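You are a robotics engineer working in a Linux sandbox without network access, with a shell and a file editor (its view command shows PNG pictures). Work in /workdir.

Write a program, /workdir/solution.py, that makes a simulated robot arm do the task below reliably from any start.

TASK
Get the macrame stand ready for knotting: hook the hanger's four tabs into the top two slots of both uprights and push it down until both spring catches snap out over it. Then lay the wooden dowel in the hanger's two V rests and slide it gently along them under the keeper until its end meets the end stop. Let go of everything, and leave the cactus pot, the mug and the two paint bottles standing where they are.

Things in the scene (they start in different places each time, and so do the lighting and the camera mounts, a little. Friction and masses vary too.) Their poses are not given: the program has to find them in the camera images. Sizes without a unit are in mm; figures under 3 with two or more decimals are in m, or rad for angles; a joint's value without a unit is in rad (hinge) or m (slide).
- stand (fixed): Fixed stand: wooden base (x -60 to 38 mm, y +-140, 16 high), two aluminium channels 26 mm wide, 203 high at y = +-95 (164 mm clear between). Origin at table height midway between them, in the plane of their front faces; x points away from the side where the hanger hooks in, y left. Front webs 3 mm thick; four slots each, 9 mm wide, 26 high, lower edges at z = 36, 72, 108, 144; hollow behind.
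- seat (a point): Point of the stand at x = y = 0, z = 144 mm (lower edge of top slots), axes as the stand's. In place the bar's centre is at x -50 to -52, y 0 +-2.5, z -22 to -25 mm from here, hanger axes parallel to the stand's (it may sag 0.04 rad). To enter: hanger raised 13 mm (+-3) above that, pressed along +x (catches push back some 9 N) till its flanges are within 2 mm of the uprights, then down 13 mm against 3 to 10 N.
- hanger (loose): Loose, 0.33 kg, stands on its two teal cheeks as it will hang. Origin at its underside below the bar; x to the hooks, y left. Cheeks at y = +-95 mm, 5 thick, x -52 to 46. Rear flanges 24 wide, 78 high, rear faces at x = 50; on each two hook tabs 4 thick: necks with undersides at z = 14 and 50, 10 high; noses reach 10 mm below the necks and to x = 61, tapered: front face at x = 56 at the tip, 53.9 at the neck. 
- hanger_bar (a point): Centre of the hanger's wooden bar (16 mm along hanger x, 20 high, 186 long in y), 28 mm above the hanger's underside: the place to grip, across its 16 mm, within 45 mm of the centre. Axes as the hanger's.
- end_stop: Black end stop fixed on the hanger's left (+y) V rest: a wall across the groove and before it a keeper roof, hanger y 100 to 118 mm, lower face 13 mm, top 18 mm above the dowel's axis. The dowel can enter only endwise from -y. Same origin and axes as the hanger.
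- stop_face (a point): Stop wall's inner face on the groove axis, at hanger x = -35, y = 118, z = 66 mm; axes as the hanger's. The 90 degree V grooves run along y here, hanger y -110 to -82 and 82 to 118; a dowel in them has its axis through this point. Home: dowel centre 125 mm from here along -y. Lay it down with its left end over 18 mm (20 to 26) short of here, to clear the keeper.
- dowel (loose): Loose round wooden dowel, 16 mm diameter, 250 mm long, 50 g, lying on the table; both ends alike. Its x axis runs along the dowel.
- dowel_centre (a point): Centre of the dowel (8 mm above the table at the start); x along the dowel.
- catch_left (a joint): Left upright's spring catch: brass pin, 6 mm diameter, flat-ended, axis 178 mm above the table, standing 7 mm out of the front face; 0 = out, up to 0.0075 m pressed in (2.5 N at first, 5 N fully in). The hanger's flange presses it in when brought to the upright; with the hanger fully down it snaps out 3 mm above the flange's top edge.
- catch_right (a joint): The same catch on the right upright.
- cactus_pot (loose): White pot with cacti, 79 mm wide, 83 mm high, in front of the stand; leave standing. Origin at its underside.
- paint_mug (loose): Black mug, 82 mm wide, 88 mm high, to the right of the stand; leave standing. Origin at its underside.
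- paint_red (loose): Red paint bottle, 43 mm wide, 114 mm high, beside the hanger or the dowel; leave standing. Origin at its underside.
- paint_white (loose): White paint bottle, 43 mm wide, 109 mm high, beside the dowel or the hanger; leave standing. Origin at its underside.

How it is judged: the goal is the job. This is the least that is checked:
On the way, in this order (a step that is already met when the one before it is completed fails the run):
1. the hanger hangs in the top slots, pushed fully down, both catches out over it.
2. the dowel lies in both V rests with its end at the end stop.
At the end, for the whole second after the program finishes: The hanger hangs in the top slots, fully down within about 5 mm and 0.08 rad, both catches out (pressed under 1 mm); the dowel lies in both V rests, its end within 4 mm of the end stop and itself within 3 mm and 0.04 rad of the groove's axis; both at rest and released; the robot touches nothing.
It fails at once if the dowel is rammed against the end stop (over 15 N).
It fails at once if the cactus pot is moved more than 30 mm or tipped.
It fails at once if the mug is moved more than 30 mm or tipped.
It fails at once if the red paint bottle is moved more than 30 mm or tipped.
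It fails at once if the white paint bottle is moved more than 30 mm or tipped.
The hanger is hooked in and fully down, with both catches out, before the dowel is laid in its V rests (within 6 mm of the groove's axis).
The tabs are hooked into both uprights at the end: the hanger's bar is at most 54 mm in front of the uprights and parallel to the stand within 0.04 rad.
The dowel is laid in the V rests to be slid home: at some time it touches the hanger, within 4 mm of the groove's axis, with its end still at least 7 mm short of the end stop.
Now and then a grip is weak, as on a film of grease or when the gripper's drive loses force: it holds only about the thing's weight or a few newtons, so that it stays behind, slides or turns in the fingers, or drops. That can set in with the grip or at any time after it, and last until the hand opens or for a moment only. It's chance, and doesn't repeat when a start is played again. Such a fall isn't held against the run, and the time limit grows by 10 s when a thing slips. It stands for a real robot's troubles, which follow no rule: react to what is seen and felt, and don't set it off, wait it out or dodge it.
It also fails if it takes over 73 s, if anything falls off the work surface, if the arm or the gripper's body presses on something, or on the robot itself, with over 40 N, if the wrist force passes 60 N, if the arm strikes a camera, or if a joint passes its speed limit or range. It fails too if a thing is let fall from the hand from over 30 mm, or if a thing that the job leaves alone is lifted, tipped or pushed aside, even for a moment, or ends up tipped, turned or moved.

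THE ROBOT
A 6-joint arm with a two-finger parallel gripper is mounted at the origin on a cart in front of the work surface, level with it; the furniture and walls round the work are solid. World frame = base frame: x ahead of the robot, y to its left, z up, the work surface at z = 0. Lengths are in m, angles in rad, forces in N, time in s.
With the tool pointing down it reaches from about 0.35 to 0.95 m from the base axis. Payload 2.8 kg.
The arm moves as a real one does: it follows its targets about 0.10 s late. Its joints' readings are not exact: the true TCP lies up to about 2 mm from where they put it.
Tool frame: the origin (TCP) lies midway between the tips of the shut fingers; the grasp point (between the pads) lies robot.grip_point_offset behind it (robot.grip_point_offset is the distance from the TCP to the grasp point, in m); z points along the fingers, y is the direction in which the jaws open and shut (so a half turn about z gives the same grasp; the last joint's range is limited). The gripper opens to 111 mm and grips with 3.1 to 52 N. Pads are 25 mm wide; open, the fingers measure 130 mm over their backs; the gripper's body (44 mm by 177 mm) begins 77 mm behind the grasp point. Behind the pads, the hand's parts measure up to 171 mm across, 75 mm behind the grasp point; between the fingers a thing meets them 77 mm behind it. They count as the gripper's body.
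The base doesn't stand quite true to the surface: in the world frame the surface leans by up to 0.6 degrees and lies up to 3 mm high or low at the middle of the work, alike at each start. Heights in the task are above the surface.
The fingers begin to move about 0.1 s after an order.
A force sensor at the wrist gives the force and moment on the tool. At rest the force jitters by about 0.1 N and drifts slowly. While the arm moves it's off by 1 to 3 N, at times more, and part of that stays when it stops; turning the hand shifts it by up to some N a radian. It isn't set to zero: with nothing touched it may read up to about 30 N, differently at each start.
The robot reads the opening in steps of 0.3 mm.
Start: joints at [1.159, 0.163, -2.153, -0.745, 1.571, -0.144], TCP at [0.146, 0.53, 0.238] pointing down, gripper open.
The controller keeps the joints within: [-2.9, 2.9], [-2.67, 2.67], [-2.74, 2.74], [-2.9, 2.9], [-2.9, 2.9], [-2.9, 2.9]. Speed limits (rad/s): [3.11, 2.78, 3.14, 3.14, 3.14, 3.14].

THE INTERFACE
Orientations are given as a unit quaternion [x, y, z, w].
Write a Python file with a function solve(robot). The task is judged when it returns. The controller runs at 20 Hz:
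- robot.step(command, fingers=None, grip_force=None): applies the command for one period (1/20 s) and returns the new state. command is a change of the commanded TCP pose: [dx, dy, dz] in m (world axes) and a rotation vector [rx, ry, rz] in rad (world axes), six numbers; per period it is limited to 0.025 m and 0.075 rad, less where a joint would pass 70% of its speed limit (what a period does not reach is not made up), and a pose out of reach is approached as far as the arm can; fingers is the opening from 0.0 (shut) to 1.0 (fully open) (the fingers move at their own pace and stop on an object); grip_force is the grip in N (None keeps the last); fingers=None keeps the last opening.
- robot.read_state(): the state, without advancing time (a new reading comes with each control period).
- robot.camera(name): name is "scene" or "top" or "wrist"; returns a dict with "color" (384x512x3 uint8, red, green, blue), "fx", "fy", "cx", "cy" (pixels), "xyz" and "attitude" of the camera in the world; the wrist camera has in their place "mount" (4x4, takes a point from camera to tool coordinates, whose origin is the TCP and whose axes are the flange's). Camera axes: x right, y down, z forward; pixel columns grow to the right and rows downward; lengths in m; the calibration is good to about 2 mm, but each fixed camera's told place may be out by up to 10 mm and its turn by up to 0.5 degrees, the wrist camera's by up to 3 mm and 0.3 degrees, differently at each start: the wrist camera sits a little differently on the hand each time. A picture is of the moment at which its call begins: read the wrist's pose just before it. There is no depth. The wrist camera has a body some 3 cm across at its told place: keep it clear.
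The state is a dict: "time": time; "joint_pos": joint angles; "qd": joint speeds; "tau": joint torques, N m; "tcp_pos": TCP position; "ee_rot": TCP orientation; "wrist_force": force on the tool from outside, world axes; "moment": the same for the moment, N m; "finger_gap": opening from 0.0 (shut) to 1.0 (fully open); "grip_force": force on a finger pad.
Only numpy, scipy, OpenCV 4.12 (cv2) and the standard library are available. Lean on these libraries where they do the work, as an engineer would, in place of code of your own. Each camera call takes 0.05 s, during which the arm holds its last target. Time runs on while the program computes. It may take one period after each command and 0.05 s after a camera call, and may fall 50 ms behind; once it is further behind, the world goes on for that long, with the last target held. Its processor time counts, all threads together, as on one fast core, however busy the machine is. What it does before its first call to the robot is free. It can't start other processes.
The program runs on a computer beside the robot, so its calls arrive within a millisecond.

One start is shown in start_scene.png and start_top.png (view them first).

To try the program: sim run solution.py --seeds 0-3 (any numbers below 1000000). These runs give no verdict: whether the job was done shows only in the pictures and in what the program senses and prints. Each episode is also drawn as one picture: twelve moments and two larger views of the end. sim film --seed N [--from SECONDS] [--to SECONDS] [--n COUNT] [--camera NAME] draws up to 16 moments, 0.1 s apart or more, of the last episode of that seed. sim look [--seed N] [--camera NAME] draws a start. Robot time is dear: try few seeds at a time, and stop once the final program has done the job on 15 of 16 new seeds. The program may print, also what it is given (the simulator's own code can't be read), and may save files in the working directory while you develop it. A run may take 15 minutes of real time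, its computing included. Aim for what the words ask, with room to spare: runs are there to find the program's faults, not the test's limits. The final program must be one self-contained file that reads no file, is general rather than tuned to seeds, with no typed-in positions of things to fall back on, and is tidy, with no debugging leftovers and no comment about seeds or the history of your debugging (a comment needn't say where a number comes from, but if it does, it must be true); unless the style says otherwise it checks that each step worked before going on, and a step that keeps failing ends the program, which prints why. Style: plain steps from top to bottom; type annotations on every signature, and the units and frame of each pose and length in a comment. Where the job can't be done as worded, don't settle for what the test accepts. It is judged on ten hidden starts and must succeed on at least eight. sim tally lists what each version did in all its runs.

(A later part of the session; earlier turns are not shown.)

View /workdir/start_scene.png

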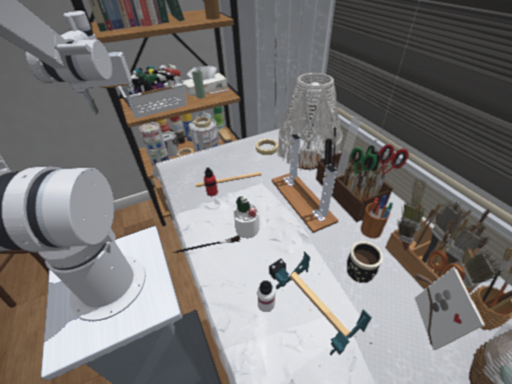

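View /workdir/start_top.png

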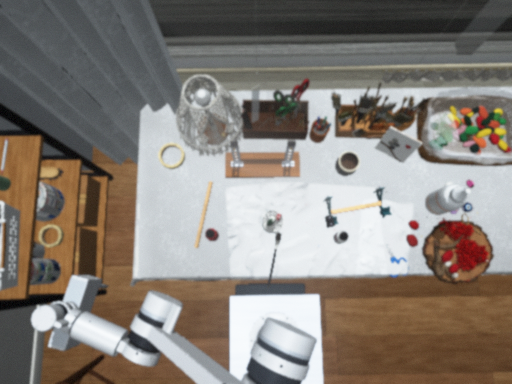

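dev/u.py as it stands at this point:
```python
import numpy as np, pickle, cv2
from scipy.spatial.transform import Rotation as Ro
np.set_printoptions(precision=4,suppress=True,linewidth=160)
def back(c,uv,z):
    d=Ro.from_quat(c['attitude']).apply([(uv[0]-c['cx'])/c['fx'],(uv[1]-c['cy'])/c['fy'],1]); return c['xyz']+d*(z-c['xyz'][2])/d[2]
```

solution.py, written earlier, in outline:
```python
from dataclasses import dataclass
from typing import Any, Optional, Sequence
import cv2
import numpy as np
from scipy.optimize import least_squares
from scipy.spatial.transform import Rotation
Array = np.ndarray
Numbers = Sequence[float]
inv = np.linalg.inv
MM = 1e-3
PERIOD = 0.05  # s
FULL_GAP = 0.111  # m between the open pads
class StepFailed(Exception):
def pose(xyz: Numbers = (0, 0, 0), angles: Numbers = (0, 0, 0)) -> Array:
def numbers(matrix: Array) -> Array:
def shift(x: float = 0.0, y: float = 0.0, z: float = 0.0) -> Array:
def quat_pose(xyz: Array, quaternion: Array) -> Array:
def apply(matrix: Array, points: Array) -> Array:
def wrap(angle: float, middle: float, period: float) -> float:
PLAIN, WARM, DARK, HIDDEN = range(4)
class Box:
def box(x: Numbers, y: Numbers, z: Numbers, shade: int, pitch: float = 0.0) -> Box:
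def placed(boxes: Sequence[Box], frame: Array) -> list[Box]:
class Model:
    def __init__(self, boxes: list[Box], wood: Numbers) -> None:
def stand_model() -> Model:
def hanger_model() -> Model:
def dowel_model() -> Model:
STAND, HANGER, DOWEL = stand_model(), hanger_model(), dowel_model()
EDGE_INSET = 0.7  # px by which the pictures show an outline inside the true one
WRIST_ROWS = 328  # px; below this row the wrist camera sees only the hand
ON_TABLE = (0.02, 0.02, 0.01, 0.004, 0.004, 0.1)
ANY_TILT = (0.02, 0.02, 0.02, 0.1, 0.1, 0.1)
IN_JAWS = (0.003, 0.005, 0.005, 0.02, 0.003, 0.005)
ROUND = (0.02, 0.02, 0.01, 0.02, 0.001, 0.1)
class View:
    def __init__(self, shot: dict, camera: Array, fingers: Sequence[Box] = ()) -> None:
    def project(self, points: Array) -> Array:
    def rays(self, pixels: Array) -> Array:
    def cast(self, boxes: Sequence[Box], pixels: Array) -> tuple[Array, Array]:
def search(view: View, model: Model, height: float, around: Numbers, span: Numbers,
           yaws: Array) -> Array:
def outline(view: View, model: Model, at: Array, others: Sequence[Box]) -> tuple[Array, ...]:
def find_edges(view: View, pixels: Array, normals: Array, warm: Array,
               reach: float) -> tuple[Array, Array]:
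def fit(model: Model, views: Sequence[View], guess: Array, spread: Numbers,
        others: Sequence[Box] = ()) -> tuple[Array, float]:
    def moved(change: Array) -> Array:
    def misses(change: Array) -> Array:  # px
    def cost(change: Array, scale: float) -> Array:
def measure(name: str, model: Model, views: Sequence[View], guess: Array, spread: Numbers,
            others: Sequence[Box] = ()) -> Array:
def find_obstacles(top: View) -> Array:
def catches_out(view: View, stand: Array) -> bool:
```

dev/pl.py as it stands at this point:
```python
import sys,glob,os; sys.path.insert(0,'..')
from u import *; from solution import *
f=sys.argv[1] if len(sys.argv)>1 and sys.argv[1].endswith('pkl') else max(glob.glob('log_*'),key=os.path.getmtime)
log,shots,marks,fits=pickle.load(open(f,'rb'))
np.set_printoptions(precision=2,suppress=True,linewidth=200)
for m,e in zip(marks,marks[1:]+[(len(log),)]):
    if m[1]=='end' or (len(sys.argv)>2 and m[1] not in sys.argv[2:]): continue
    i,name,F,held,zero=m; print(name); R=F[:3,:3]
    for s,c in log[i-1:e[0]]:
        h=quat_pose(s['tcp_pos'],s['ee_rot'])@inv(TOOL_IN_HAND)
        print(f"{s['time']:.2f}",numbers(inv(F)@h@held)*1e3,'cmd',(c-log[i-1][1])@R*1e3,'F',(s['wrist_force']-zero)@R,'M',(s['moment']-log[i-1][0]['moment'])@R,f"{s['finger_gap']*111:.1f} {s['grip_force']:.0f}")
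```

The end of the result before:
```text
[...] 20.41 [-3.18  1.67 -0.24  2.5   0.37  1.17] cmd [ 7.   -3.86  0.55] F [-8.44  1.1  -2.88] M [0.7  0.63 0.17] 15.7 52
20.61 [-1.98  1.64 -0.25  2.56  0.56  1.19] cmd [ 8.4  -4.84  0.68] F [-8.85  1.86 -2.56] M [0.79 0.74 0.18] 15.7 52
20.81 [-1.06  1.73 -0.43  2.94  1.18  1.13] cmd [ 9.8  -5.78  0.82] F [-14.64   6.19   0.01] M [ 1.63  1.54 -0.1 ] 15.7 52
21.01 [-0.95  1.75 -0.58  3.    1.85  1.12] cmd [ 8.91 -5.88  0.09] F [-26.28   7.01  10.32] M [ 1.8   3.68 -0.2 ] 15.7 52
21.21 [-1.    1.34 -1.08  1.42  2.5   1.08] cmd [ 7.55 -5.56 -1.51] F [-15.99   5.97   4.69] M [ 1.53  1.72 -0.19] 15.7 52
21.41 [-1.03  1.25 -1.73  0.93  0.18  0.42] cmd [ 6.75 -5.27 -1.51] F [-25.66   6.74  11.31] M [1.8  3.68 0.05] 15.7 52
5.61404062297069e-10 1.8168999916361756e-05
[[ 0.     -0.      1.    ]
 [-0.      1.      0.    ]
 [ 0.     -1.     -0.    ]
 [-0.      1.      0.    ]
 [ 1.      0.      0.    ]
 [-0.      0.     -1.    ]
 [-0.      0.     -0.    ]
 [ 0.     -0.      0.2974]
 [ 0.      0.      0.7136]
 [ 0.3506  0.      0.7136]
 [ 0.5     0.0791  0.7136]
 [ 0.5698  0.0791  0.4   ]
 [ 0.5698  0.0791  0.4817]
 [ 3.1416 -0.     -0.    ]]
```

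```bash
cd /workdir/dev; cat > jn.py <<'E'
import sys,glob; sys.path.insert(0,'..')
from u import *; from solution import *
exec(open('kin.py').read().split('\n')[4:9][0]+'\n'+'\n'.join(open('kin.py').read().split('\n')[5:10]))
X=np.load('kin.npy')
def jac(q):
    Q=np.vstack([q,q+1e-5*np.eye(6)]); p,r=fk(X,Q); return np.c_[(p[1:]-p[0]),(r[1:]*r[0].inv()).as_rotvec()].T/1e-5
if __name__=='__main__':
  log,shots,marks,fits=pickle.load(open(glob.glob('log_2451*')[0],'rb'))
  np.set_printoptions(precision=2,suppress=True,linewidth=200)
  for m in marks:
    if m[1] in('insert','lay','touch'):
        i=m[0]; q0=log[i-1][0]['joint_pos']; J=jac(q0); print(m[1]); print(J)
        for s,c in log[i-1:i+(60 if m[1]!='touch' else 18)]:
            print(f"{s['time']:.2f}",'cmd',np.linalg.solve(J,np.r_[c-log[i-1][1],0,0,0])*1e3,'q',(s['joint_pos']-q0)*1e3,'tau',s['tau'])
E
python3 jn.py
```

```text
insert
[[-0.   -0.18  0.54 -0.23  0.03  0.  ]
 [ 0.57  0.02 -0.07  0.03  0.23 -0.  ]
 [ 0.   -0.56  0.37 -0.21  0.   -0.  ]
 [ 0.    0.13 -0.13  0.13  0.99 -0.02]
 [-0.    0.99 -0.99  0.99 -0.13  0.01]
 [ 1.    0.   -0.    0.   -0.02 -1.  ]]
15.50 cmd [0. 0. 0. 0. 0. 0.] q [0. 0. 0. 0. 0. 0.] tau [10.23 -9.5  16.29 -3.51 -0.05  0.59]
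15.55 cmd [0.32 0.82 1.76 0.94 0.01 0.32] q [-0. -0.  0. -0. -0. -0.] tau [10.35 -8.27 16.86 -3.58 -0.14  0.58]
15.60 cmd [0.64 1.64 3.52 1.87 0.01 0.64] q [ 0.    0.    0.   -0.    0.   -0.01] tau [11.24 -4.22 19.89 -3.25 -0.23  0.65]
15.65 cmd [0.95 2.46 5.28 2.81 0.02 0.95] q [ 0.    0.05  0.01 -0.02  0.   -0.  ] tau [12.24 -1.65 23.97 -2.68 -0.31  0.76]
15.70 cmd [1.27 3.28 7.04 3.74 0.02 1.27] q [0.01 0.68 0.22 0.02 0.   0.01] tau [13.37 -3.67 26.34 -1.93 -0.38  0.9 ]
15.75 cmd [1.59 4.1  8.8  4.68 0.03 1.59] q [ 0.    1.73  1.93  0.01 -0.    0.95] tau [14.64 -5.96 25.01 -1.03 -0.48  0.64]
15.80 cmd [ 1.91  4.92 10.56  5.62  0.03  1.91] q [-0.    2.91  4.3  -0.   -0.    0.98] tau [16.09 -7.41 24.14  0.05 -0.56  0.79]
15.85 cmd [ 2.23  5.74 12.31  6.55  0.04  2.23] q [0.   4.02 6.69 1.17 0.   1.21] tau [17.72 -7.87 23.69 -0.56 -0.64  0.79]
15.90 cmd [ 2.54  6.57 14.07  7.49  0.05  2.54] q [ 0.12  5.01  8.81  3.06 -0.01  1.92] tau [17.05 -8.05 24.04 -0.81 -0.7   0.69]
15.95 cmd [ 2.86  7.39 15.83  8.42  0.05  2.86] q [ 0.79  5.88 10.75  4.35  0.    1.92] tau [15.1  -7.87 24.2  -0.73 -0.8   0.83]
16.00 cmd [ 3.18  8.21 17.59  9.36  0.06  3.18] q [ 1.54  6.68 12.66  5.47 -0.    2.37] tau [14.53 -7.56 24.22 -0.7  -0.87  0.72]
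16.05 cmd [ 3.5   9.03 19.35 10.3   0.06  3.5 ] q [ 2.14  7.43 14.44  6.76 -0.06  3.29] tau [14.78 -7.33 24.77 -0.94 -0.95  0.53]
16.10 cmd [ 3.82  9.85 21.11 11.23  0.07  3.82] q [ 2.63  8.17 16.25  7.74 -0.58  3.34] tau [14.74 -7.01 24.61 -0.68 -0.76  0.6 ]
16.15 cmd [ 4.13 10.67 22.87 12.17  0.07  4.13] q [ 3.04  8.9  18.21  8.52 -0.79  3.35] tau [14.84 -6.57 24.25 -0.54 -0.73  0.72]
16.20 cmd [ 4.45 11.49 24.63 13.1   0.08  4.45] q [ 3.4   9.64 20.14  9.54 -0.82  3.88] tau [14.91 -6.39 24.21 -0.56 -0.74  0.58]
16.25 cmd [ 4.77 12.31 26.39 14.04  0.09  4.77] q [ 3.72 10.42 21.96 10.58 -0.85  4.26] tau [15.04 -6.21 24.38 -0.53 -0.75  0.59]
16.30 cmd [ 5.09 13.13 28.15 14.98  0.09  5.09] q [ 3.99 11.2  23.35 12.05 -1.32  4.27] tau [15.23 -5.96 26.25 -1.   -0.54  0.71]
16.35 cmd [ 5.41 13.95 29.91 15.91  0.1   5.41] q [ 4.26 11.92 24.69 12.94 -1.52  4.76] tau [15.43 -4.93 26.84 -0.78 -0.52  0.58]
16.40 cmd [ 5.72 14.77 31.67 16.85  0.1   5.72] q [ 4.52 12.58 26.12 13.99 -1.59  5.12] tau [15.61 -3.99 27.52 -0.97 -0.51  0.6 ]
16.45 cmd [ 6.04 15.59 33.43 17.79  0.11  6.04] q [ 4.77 13.24 27.6  15.06 -1.48  5.52] tau [15.87 -3.3  28.05 -1.   -0.49  0.54]
16.50 cmd [ 6.36 16.41 35.19 18.72  0.11  6.36] q [ 5.07 13.97 29.46 15.83 -1.57  5.72] tau [15.59 -3.55 27.19 -0.9  -0.5   0.6 ]
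16.55 cmd [ 6.68 17.23 36.94 19.66  0.12  6.68] q [ 5.34 14.8  31.25 16.93 -1.62  5.7 ] tau [15.96 -4.13 27.39 -1.   -0.5   0.73]
16.60 cmd [ 7.   18.06 38.7  20.59  0.13  7.  ] q [ 5.59 15.67 33.04 17.83 -1.61  5.68] tau [16.07 -4.45 27.3  -0.91 -0.48  0.85]
16.65 cmd [ 7.31 18.88 40.46 21.53  0.13  7.31] q [ 5.88 16.59 34.95 18.7  -1.55  5.91] tau [15.89 -5.12 26.54 -0.87 -0.49  0.83]
16.70 cmd [ 7.63 19.7  42.22 22.47  0.14  7.63] q [ 6.26 17.55 36.89 19.75 -1.46  6.56] tau [15.11 -6.15 26.46 -0.96 -0.49  0.7 ]
16.75 cmd [ 7.95 20.52 43.98 23.4   0.14  7.95] q [ 6.64 18.5  38.77 20.64 -1.5   6.91] tau [15.27 -6.52 26.45 -0.92 -0.51  0.72]
16.80 cmd [ 8.27 21.34 45.74 24.34  0.15  8.27] q [ 6.95 19.4  40.56 21.55 -1.51  7.24] tau [15.5  -6.42 26.57 -0.91 -0.49  0.7 ]
16.85 cmd [ 8.59 22.16 47.5  25.27  0.15  8.59] q [ 7.23 20.24 42.3  22.51 -1.51  7.52] tau [15.58 -6.19 26.7  -0.92 -0.49  0.7 ]
16.90 cmd [ 8.9  22.98 49.26 26.21  0.16  8.9 ] q [ 7.52 21.04 44.02 23.49 -1.51  7.83] tau [15.61 -6.   26.86 -0.94 -0.49  0.71]
16.95 cmd [ 9.22 23.8  51.02 27.15  0.16  9.22] q [ 7.83 21.83 45.49 24.89 -1.61  8.47] tau [15.37 -5.92 28.22 -1.47 -0.48  0.58]
17.00 cmd [ 9.22 23.8  51.02 27.15  0.16  9.22] q [ 8.09 22.49 46.3  26.62 -2.45  8.69] tau [15.63 -5.35 30.49 -2.09 -0.13  0.62]
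17.05 cmd [ 9.22 23.8  51.02 27.15  0.16  9.22] q [ 8.23 22.9  46.8  27.41 -2.86  8.86] tau [15.82 -5.24 30.87 -2.12 -0.    0.61]
17.10 cmd [ 9.22 23.8  51.02 27.15  0.16  9.22] q [ 8.25 23.02 46.98 27.69 -2.94  8.91] tau [16.03 -4.39 31.18 -2.13 -0.01  0.61]
17.15 cmd [ 9.22 23.8  51.02 27.15  0.16  9.22] q [ 8.25 23.02 46.99 27.75 -2.94  8.94] tau [15.98 -4.44 31.25 -2.06 -0.    0.62]
17.20 cmd [ 9.22 23.8  51.02 27.15  0.16  9.22] q [ 8.25 23.02 47.   27.76 -2.94  8.95] tau [15.96 -4.5  31.26 -2.05  0.01  0.63]
17.25 cmd [ 9.22 23.8  51.02 27.15  0.16  9.22] q [ 8.25 23.02 47.   27.77 -2.94  8.95] tau [15.94 -4.53 31.25 -2.05 -0.01  0.63]
17.35 cmd [ 9.23 25.38 50.71 25.25  0.17  9.23] q [ 8.25 23.02 47.01 27.78 -2.94  8.96] tau [15.96 -1.87 31.08 -2.31 -0.    0.62]
17.40 cmd [ 9.23 26.96 50.39 23.36  0.17  9.23] q [ 8.25 23.05 47.01 27.78 -2.95  8.96] tau [15.96  3.82 30.51 -3.25  0.01  0.63]
17.45 cmd [ 9.24 28.53 50.08 21.47  0.17  9.24] q [ 8.23 23.75 47.05 27.72 -3.    8.96] tau [15.98  3.01 29.84 -4.49  0.01  0.61]
17.50 cmd [ 9.24 30.11 49.76 19.58  0.17  9.24] q [ 8.25 25.21 47.51 27.64 -2.76  8.96] tau [15.98 -1.05 26.83 -5.84  0.01  0.61]
17.55 cmd [ 9.25 31.69 49.45 17.68  0.17  9.25] q [ 8.25 27.06 48.02 27.6  -2.77  8.95] tau [16.01 -4.19 25.83 -7.22  0.01  0.62]
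17.60 cmd [ 9.25 33.27 49.13 15.79  0.17  9.25] q [ 8.25 29.   48.22 27.6  -2.73  8.93] tau [16.04 -5.96 25.48 -8.63  0.01  0.62]
17.65 cmd [ 9.26 34.85 48.82 13.9   0.17  9.26] q [ 8.25 30.83 48.22 27.59 -2.74  8.93] tau [16.06 -6.46 24.83 -9.91 -0.01  0.63]
17.70 cmd [ 9.26 36.43 48.51 12.01  0.17  9.26] q [ 8.27 32.51 48.21 25.91 -2.67  8.91] tau [16.07 -6.49 24.16 -9.22  0.01  0.64]
17.75 cmd [ 9.27 38.   48.19 10.12  0.17  9.27] q [ 8.25 34.13 48.16 24.1  -2.77  8.89] tau [16.07 -6.58 23.49 -9.56 -0.    0.64]
17.80 cmd [ 9.27 39.58 47.88  8.22  0.17  9.27] q [ 8.28 35.72 48.22 22.2  -2.62  9.1 ] tau [16.09 -6.93 22.82 -9.13 -0.    0.57]
17.85 cmd [ 9.28 41.16 47.56  6.33  0.17  9.28] q [ 8.28 37.24 48.21 20.25 -2.63  9.1 ] tau [16.11 -6.47 22.19 -9.18 -0.01  0.58]
17.90 cmd [ 9.28 42.74 47.25  4.44  0.17  9.28] q [ 8.27 38.68 48.16 18.56 -2.7   9.1 ] tau [16.13 -5.72 21.55 -9.33 -0.01  0.59]
17.95 cmd [ 9.29 44.32 46.94  2.55  0.17  9.29] q [ 8.26 40.05 48.12 17.31 -2.81  9.1 ] tau [16.14 -4.53 20.89 -9.84 -0.01  0.59]
18.00 cmd [ 9.29 45.89 46.62  0.65  0.17  9.29] q [ 8.26 41.36 48.06 16.08 -2.9   9.1 ] tau [ 16.16  -3.34  20.28 -10.25  -0.     0.59]
18.05 cmd [ 9.3  47.47 46.31 -1.24  0.17  9.3 ] q [ 8.25 42.65 48.   14.87 -2.99  9.1 ] tau [ 16.17  -2.24  19.67 -10.66   0.     0.59]
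18.10 cmd [ 9.3  49.05 45.99 -3.13  0.17  9.3 ] q [ 8.25 43.94 47.95 13.64 -3.1   9.1 ] tau [ 16.18  -1.25  19.04 -11.06   0.12   0.59]
18.15 cmd [ 9.3  49.05 45.99 -3.13  0.17  9.3 ] q [ 8.28 45.08 47.81 12.71 -3.37  9.11] tau [ 16.19  -0.69  18.58 -11.75   0.16   0.6 ]
18.20 cmd [ 9.3  49.05 45.99 -3.13  0.17  9.3 ] q [ 8.28 45.89 47.77 12.47 -3.56  9.11] tau [ 16.2   -1.47  18.47 -12.13   0.22   0.61]
18.25 cmd [ 9.3  49.05 45.99 -3.13  0.17  9.3 ] q [ 8.28 46.2  47.75 12.39 -3.63  9.11] tau [ 16.2   -0.32  18.45 -12.29   0.24   0.6 ]
18.30 cmd [ 9.3  49.05 45.99 -3.13  0.17  9.3 ] q [ 8.28 46.2  47.76 12.38 -3.63  9.11] tau [ 16.19   0.12  18.45 -12.35   0.24   0.61]
18.35 cmd [ 9.3  49.05 45.99 -3.13  0.17  9.3 ] q [ 8.29 46.2  47.76 12.38 -3.63  9.11] tau [ 16.18   0.    18.44 -12.39   0.23   0.61]
18.40 cmd [ 9.3  49.05 45.99 -3.13  0.17  9.3 ] q [ 8.28 46.2  47.76 12.39 -3.63  9.11] tau [ 16.19  -0.06  18.45 -12.4    0.25   0.6 ]
18.50 cmd [ 9.3  49.05 45.99 -3.13  0.17  9.3 ] q [ 8.28 46.2  47.76 12.38 -3.63  9.11] tau [ 16.2   -0.07  18.44 -12.42   0.25   0.6 ]
18.55 cmd [ 9.3  49.05 45.99 -3.13  0.17  9.3 ] q [ 8.28 46.2  47.76 12.39 -3.63  9.11] tau [ 16.19  -0.07  18.45 -12.41   0.24   0.61]
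18.60 cmd [ 9.3  49.05 45.99 -3.13  0.17  9.3 ] q [ 8.3  46.64 48.37 10.64 -3.13  9.05] tau [16.18 -5.07 18.45 -9.43  0.24  0.61]
touch
[[-0.29 -0.26  0.53 -0.21 -0.1   0.  ]
 [ 0.44 -0.12  0.24 -0.1   0.21 -0.  ]
 [ 0.   -0.52  0.23 -0.22  0.    0.  ]
 [ 0.   -0.41  0.41 -0.41  0.91 -0.  ]
 [-0.    0.91 -0.91  0.91  0.41  0.  ]
 [ 1.    0.   -0.    0.   -0.   -1.  ]]
24.30 cmd [ 0.  0. -0.  0.  0.  0.] q [0. 0. 0. 0. 0. 0.] tau [ 14.73 -42.06  15.14  -8.4   -1.18  -0.71]
24.35 cmd [-0.    1.17  0.18 -0.99  0.   -0.  ] q [ 0.   -0.    0.04 -0.   -0.28 -0.01] tau [ 14.74 -42.44  15.22  -8.51  -0.98  -0.71]
24.40 cmd [-0.    2.34  0.36 -1.98  0.   -0.  ] q [ 0.   -0.    0.13 -0.   -0.72 -0.01] tau [ 14.75 -38.78  15.26  -9.04  -0.88  -0.73]
24.45 cmd [-0.    3.51  0.54 -2.98  0.   -0.  ] q [-0.    0.01  0.27 -0.25 -0.73 -0.01] tau [ 14.77 -34.14  15.33  -9.09  -0.82  -0.71]
24.50 cmd [-0.    4.68  0.72 -3.97  0.   -0.  ] q [ 0.   -0.    0.46 -2.03 -0.72 -0.02] tau [ 14.77 -28.71  15.21  -8.39  -0.76  -0.72]
24.55 cmd [-0.    5.85  0.9  -4.96  0.   -0.  ] q [ 0.    0.    0.69 -3.2  -0.73 -0.02] tau [ 14.79 -22.36  15.12  -8.48  -0.74  -0.71]
24.60 cmd [-0.    7.02  1.07 -5.95  0.   -0.  ] q [ 0.   -0.    0.9  -4.07 -0.72 -0.03] tau [ 14.8  -14.91  15.17  -8.57  -0.68  -0.7 ]
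24.65 cmd [-0.    8.19  1.25 -6.94  0.   -0.  ] q [ 0.    0.    1.08 -5.   -0.72 -0.03] tau [14.79 -6.38 15.19 -8.55 -0.63 -0.72]
24.70 cmd [-0.    9.37  1.43 -7.93  0.   -0.  ] q [ 0.    0.13  1.28 -6.02 -0.72 -0.03] tau [14.82 -0.54 15.09 -8.45 -0.58 -0.73]
24.75 cmd [-0.   10.54  1.61 -8.93  0.   -0.  ] q [-0.    1.09  1.5  -7.06 -0.72 -0.03] tau [14.82 -1.02 15.   -8.44 -0.52 -0.72]
24.80 cmd [-0.   11.71  1.79 -9.92  0.   -0.  ] q [-0.    2.83  1.69 -7.98 -0.72 -0.03] tau [14.83 -3.67 15.05 -8.49 -0.5  -0.71]
24.85 cmd [ -0.    12.88   1.97 -10.91   0.    -0.  ] q [-0.    5.    1.85 -8.87 -0.72 -0.03] tau [14.85 -6.53 15.12 -8.54 -0.45 -0.71]
24.90 cmd [ -0.    14.05   2.15 -11.9    0.    -0.  ] q [ 0.    7.22  2.   -9.79 -0.72 -0.03] tau [14.87 -8.56 15.13 -8.57 -0.4  -0.72]
24.95 cmd [ -0.    15.22   2.33 -12.89   0.    -0.  ] q [ -0.     9.27   2.17 -10.75  -0.73  -0.03] tau [14.87 -9.49 15.11 -8.58 -0.36 -0.71]
25.00 cmd [ -0.    16.39   2.51 -13.88   0.    -0.  ] q [  0.    11.03   2.36 -11.74  -0.73  -0.03] tau [14.87 -9.5  15.08 -8.57 -0.3  -0.71]
25.05 cmd [ -0.    16.39   2.51 -13.88   0.    -0.  ] q [  0.    12.51   2.56 -12.71  -0.72  -0.03] tau [ 14.89 -10.66  14.96  -8.48  -0.26  -0.71]
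25.10 cmd [ -0.    16.39   2.51 -13.88   0.    -0.  ] q [ -0.    13.58   2.7  -13.29  -0.72  -0.03] tau [ 14.9  -12.37  14.9   -8.49  -0.22  -0.71]
25.15 cmd [ -0.    16.39   2.51 -13.88   0.    -0.  ] q [  0.    14.07   2.74 -13.47  -0.72  -0.03] tau [ 14.9  -11.73  14.97  -8.53  -0.17  -0.71]
25.20 cmd [ -0.    16.39   2.51 -13.88   0.    -0.  ] q [ -0.    14.13   2.74 -13.56  -0.72  -0.03] tau [ 14.93 -10.92  15.    -8.5   -0.13  -0.71]
lay
[[ 0.03 -0.13  0.51 -0.22  0.05  0.  ]
 [ 0.56  0.03 -0.11  0.05  0.23 -0.  ]
 [ 0.   -0.55  0.41 -0.22  0.   -0.  ]
 [ 0.    0.2  -0.2   0.2   0.98  0.02]
 [-0.    0.98 -0.98  0.98 -0.2   0.02]
 [ 1.    0.   -0.    0.    0.02 -1.  ]]
30.55 cmd [0. 0. 0. 0. 0. 0.] q [0. 0. 0. 0. 0. 0.] tau [ 14.7  -47.87   0.61  -8.58  -0.18   0.68]
30.60 cmd [ 0.02  1.3  -0.4  -1.7  -0.    0.02] q [ 0.  0. -0.  0.  0.  0.] tau [ 14.74 -45.46   0.09  -8.82  -0.29   0.67]
30.65 cmd [ 0.03  2.61 -0.79 -3.4  -0.    0.03] q [-0.    0.01 -0.64 -0.    0.    0.  ] tau [ 14.8  -38.48   2.58  -9.65  -0.39   0.69]
30.70 cmd [ 0.05  3.91 -1.19 -5.1  -0.    0.05] q [-0.    0.   -1.54 -1.79  0.    0.  ] tau [ 14.89 -30.42   3.26  -8.74  -0.5    0.68]
30.75 cmd [ 0.06  5.22 -1.58 -6.8  -0.    0.06] q [ 0.   -0.   -2.02 -3.76  0.    0.  ] tau [ 14.95 -21.48   2.92  -8.67  -0.6    0.7 ]
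30.80 cmd [ 0.08  6.52 -1.98 -8.5  -0.    0.08] q [ 0.    0.   -2.29 -5.41  0.    0.  ] tau [ 15.06 -11.46   2.73  -8.72  -0.7    0.69]
30.85 cmd [  0.1    7.83  -2.37 -10.21  -0.     0.1 ] q [ 0.    0.   -2.56 -7.06  0.    0.  ] tau [15.16 -0.24  2.68 -8.73 -0.81  0.7 ]
30.90 cmd [  0.11   9.13  -2.77 -11.91  -0.     0.11] q [ 0.    0.3  -2.83 -8.83  0.    0.  ] tau [15.27  5.71  2.49 -8.6  -0.91  0.73]
30.95 cmd [  0.13  10.44  -3.16 -13.61  -0.     0.13] q [  0.     1.61  -3.11 -10.58   0.     0.  ] tau [15.39  5.07  2.4  -8.6  -1.01  0.73]
31.00 cmd [  0.15  11.74  -3.56 -15.31  -0.     0.15] q [ -0.     3.84  -3.46 -12.2    0.     0.  ] tau [15.52  1.78  2.47 -8.65 -1.12  0.74]
31.05 cmd [  0.16  13.05  -3.96 -17.01  -0.     0.16] q [ -0.     6.53  -3.86 -13.79  -0.49   0.  ] tau [15.66 -1.74  2.57 -8.74 -0.9   0.76]
31.10 cmd [  0.18  14.35  -4.35 -18.71  -0.     0.18] q [  0.     9.26  -4.27 -15.42  -0.9    0.  ] tau [15.81 -4.23  2.63 -8.76 -0.9   0.77]
31.15 cmd [  0.19  15.66  -4.75 -20.41  -0.     0.19] q [ -0.    11.74  -4.66 -17.1   -0.9    0.  ] tau [15.96 -5.32  2.61 -8.77 -0.92  0.8 ]
31.20 cmd [  0.21  16.96  -5.14 -22.11  -0.     0.21] q [ -0.    13.84  -5.01 -18.81  -0.9    0.  ] tau [16.14 -5.3   2.57 -8.76 -0.96  0.81]
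31.25 cmd [  0.23  18.27  -5.54 -23.81  -0.     0.23] q [  0.    15.6   -5.36 -20.54  -0.9    0.  ] tau [16.32 -4.67  2.51 -8.75 -1.    0.84]
31.30 cmd [  0.24  19.57  -5.93 -25.51  -0.     0.24] q [ -0.    17.11  -5.7  -22.26  -0.91   0.  ] tau [16.53 -3.88  2.45 -8.73 -1.02  0.85]
31.35 cmd [  0.26  20.88  -6.33 -27.21  -0.     0.26] q [ -0.    18.49  -6.03 -23.98  -0.9    0.  ] tau [16.71 -3.22  2.4  -8.73 -1.05  0.86]
31.40 cmd [  0.28  22.18  -6.73 -28.91  -0.     0.28] q [  0.    19.82  -6.38 -25.7   -0.91   0.14] tau [16.93 -2.82  2.35 -8.69 -1.08  0.79]
31.45 cmd [  0.29  23.49  -7.12 -30.62  -0.01   0.29] q [  0.    21.13  -6.71 -27.5   -0.91   0.68] tau [17.14 -2.4   2.23 -8.57 -1.11  0.61]
31.50 cmd [  0.31  24.79  -7.52 -32.32  -0.01   0.31] q [  0.01  22.44  -7.05 -29.28  -0.91   0.7 ] tau [17.39 -2.01  2.18 -8.51 -1.12  0.58]
31.55 cmd [  0.93  20.63  -5.24 -25.88  -0.02   0.93] q [  0.02  23.58  -7.51 -30.78  -1.29   0.69] tau [17.34 -8.21  3.7  -7.98 -0.91  0.59]
31.60 cmd [  0.93  20.63  -5.24 -25.88  -0.02   0.93] q [ -0.02  23.89  -7.51 -30.85  -1.53   0.67] tau [ 17.1  -18.02   5.28  -6.32  -0.47   0.66]
31.65 cmd [  0.93  20.63  -5.24 -25.88  -0.02   0.93] q [ -0.01  23.89  -7.52 -30.84  -1.54   0.67] tau [ 17.24 -21.02   6.19  -5.13  -0.18   0.72]
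31.70 cmd [  0.93  20.63  -5.24 -25.88  -0.02   0.93] q [ -0.01  23.89  -7.52 -30.84  -1.54   0.67] tau [ 17.39 -22.98   6.87  -4.24   0.06   0.77]
31.75 cmd [  0.93  20.63  -5.24 -25.88  -0.02   0.93] q [ -0.01  23.89  -7.52 -30.84  -1.54   0.67] tau [ 17.51 -25.36   7.55  -3.49   0.24   0.8 ]
31.80 cmd [  0.93  20.63  -5.24 -25.88  -0.02   0.93] q [ -0.01  23.89  -7.52 -30.84  -1.54   0.67] tau [ 17.64 -28.03   8.21  -2.75   0.42   0.8 ]
31.85 cmd [  0.93  20.63  -5.24 -25.88  -0.02   0.93] q [ -0.01  23.9   -7.52 -30.84  -1.54   0.67] tau [ 17.74 -30.84   8.91  -2.04   0.62   0.84]
31.90 cmd [  0.93  20.63  -5.24 -25.88  -0.02   0.93] q [ -0.01  23.9   -7.52 -30.84  -1.54   0.67] tau [ 17.84 -33.71   9.59  -1.33   0.78   0.84]
31.95 cmd [  0.93  20.63  -5.24 -25.88  -0.02   0.93] q [ -0.01  23.9   -7.52 -30.84  -1.54   0.67] tau [ 17.96 -36.6   10.29  -0.62   0.93   0.87]
32.00 cmd [  0.93  20.63  -5.24 -25.88  -0.02   0.93] q [ -0.01  23.9   -7.52 -30.84  -1.54   0.67] tau [ 18.06 -39.5   10.96   0.09   1.12   0.86]
32.10 cmd [  1.96  20.39  -5.63 -26.06  -0.03   1.96] q [ -0.02  23.89  -7.48 -30.22  -1.55   1.07] tau [ 19.26 -45.71  12.08   0.41   1.41   0.7 ]
32.15 cmd [  2.98  20.16  -6.02 -26.24  -0.05   2.98] q [  0.44  23.89  -7.5  -29.1   -1.68   1.63] tau [ 18.12 -49.77  11.99   0.15   1.54   0.73]
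32.20 cmd [  4.    19.93  -6.41 -26.42  -0.07   4.  ] q [  1.23  23.86  -7.53 -28.49  -1.84   2.31] tau [ 18.62 -51.94  11.58  -0.02   1.7    0.74]
32.25 cmd [  5.03  19.7   -6.8  -26.6   -0.09   5.03] q [  2.15  23.43  -7.54 -28.18  -1.8    3.25] tau [ 18.56 -48.7   10.7   -0.26   1.69   0.73]
32.30 cmd [  6.05  19.47  -7.19 -26.78  -0.1    6.05] q [  3.23  22.9   -7.54 -28.15  -1.7    4.25] tau [ 17.79 -47.35   9.84  -0.37   1.67   0.72]
32.35 cmd [  7.08  19.24  -7.58 -26.96  -0.12   7.08] q [  4.4   22.47  -7.55 -28.15  -1.66   5.28] tau [ 17.18 -47.29   8.98  -0.5    1.68   0.71]
32.40 cmd [  8.1   19.    -7.97 -27.13  -0.14   8.1 ] q [  5.53  22.17  -7.55 -28.15  -1.7    6.3 ] tau [ 17.16 -47.59   8.12  -0.65   1.67   0.73]
32.45 cmd [  9.12  18.77  -8.36 -27.31  -0.16   9.12] q [  6.57  21.94  -7.55 -28.16  -1.77   7.32] tau [ 17.62 -47.77   7.24  -0.8    1.67   0.72]
32.50 cmd [ 10.15  18.54  -8.75 -27.49  -0.17  10.15] q [  7.52  21.72  -7.55 -28.16  -1.83   8.33] tau [ 18.11 -47.74   6.39  -0.94   1.66   0.73]
32.55 cmd [ 11.17  18.31  -9.14 -27.67  -0.19  11.17] q [  8.45  21.48  -7.55 -28.16  -1.87   9.35] tau [ 18.49 -47.58   5.53  -1.1    1.64   0.72]
32.60 cmd [ 12.2   18.08  -9.53 -27.85  -0.21  12.2 ] q [  9.38  21.24  -7.55 -28.16  -1.91  10.38] tau [ 18.74 -47.4    4.68  -1.24   1.65   0.73]
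32.65 cmd [ 12.2   18.08  -9.53 -27.85  -0.21  12.2 ] q [ 10.31  21.    -7.55 -28.16  -1.92  11.37] tau [ 18.04 -46.95   4.06  -1.35   1.63   0.71]
32.70 cmd [ 12.2   18.08  -9.53 -27.85  -0.21  12.2 ] q [ 11.01  20.81  -7.55 -28.16  -1.9   11.93] tau [ 17.41 -46.49   3.92  -1.4    1.64   0.7 ]
32.75 cmd [ 12.2   18.08  -9.53 -27.85  -0.21  12.2 ] q [ 11.31  20.71  -7.55 -28.16  -1.9   12.17] tau [ 17.8  -46.59   3.89  -1.42   1.62   0.71]
32.80 cmd [ 12.2   18.08  -9.53 -27.85  -0.21  12.2 ] q [ 11.37  20.69  -7.55 -28.16  -1.92  12.25] tau [ 18.24 -46.84   3.87  -1.44   1.63   0.72]
32.90 cmd [ 12.2   18.08  -9.53 -27.85  -0.21  12.2 ] q [ 11.37  20.69  -7.55 -28.16  -1.93  12.3 ] tau [ 18.12 -46.83   3.88  -1.42   1.62   0.72]
32.95 cmd [ 12.2   18.08  -9.53 -27.85  -0.21  12.2 ] q [ 11.37  20.69  -7.55 -28.16  -1.93  12.31] tau [ 18.12 -46.81   3.88  -1.43   1.63   0.73]
33.00 cmd [ 12.2   18.08  -9.53 -27.85  -0.21  12.2 ] q [ 11.67  20.72  -7.52 -28.15   0.45  12.32] tau [ 15.52 -47.87   3.25  -1.45   0.79   0.72]
33.05 cmd [ 12.2   18.08  -9.53 -27.85  -0.21  12.2 ] q [ 12.09  20.71  -7.53 -28.16   0.73  12.32] tau [ 14.18 -50.03   2.05  -1.49   0.84   0.7 ]
33.10 cmd [ 12.2   18.08  -9.53 -27.85  -0.21  12.2 ] q [ 12.3   20.71  -7.53 -28.16   0.73  12.31] tau [ 14.17 -52.16   0.82  -1.53   0.84   0.7 ]
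33.15 cmd [ 12.2   18.08  -9.53 -27.85  -0.21  12.2 ] q [ 12.33  20.72  -7.53 -28.15   0.73  12.32] tau [ 14.1  -54.31  -0.39  -1.58   0.84   0.69]
33.20 cmd [ 12.2   18.08  -9.53 -27.85  -0.21  12.2 ] q [ 12.33  20.51  -8.13 -28.15   0.73  12.32] tau [ 13.56 -52.32   1.94  -1.62   0.83   0.67]
33.25 cmd [ 12.2   17.41  -9.31 -26.96  -0.21  12.2 ] q [ 12.33  19.91  -9.02 -28.15   0.73  12.32] tau [ 13.02 -50.74   2.74  -1.54   0.85   0.66]
33.30 cmd [ 12.2   14.36  -8.33 -22.93  -0.21  12.2 ] q [ 12.33  19.13  -9.46 -28.14   0.73  12.32] tau [ 12.47 -54.04   2.96  -0.63   0.83   0.64]
33.35 cmd [ 12.2    7.01  -5.94 -13.2   -0.21  12.2 ] q [ 12.33  17.71  -9.44 -27.42   0.73  12.31] tau [ 11.94 -64.27   5.15   0.93   0.79   0.63]
33.40 cmd [12.2  -5.91 -1.76  3.9  -0.21 12.2 ] q [ 12.33  14.37  -9.47 -21.24   0.73  12.32] tau [ 11.4  -79.74  11.21   0.9    0.77   0.63]
33.45 cmd [ 12.2  -24.4    4.23  28.38  -0.21  12.2 ] q [12.33  7.37 -9.48 -9.04  0.73 12.32] tau [ 10.85 -94.6   22.49   1.1    0.73   0.59]
33.50 cmd [ 12.2  -46.52  11.39  57.67  -0.21  12.2 ] q [12.33 -4.73 -8.82  9.61  0.73 12.31] tau [ 10.86 -97.13  30.69   0.85   0.74   0.6 ]
33.55 cmd [ 12.2  -68.64  18.56  86.96  -0.21  12.2 ] q [ 12.33 -21.94  -4.28  33.9    0.73  12.32] tau [ 10.85 -87.76  29.87   0.68   0.75   0.61]
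33.60 cmd [ 12.2  -87.13  24.55 111.43  -0.21  12.2 ] q [ 12.33 -42.82   3.34  60.9    0.73  12.32] tau [ 10.86 -65.45  27.28   0.47   0.74   0.6 ]
33.65 cmd [  12.2  -100.05   28.73  128.54   -0.21   12.2 ] q [ 12.34 -64.54  11.83  87.     0.73  12.32] tau [ 10.86 -37.62  24.98   0.17   0.74   0.59]
```

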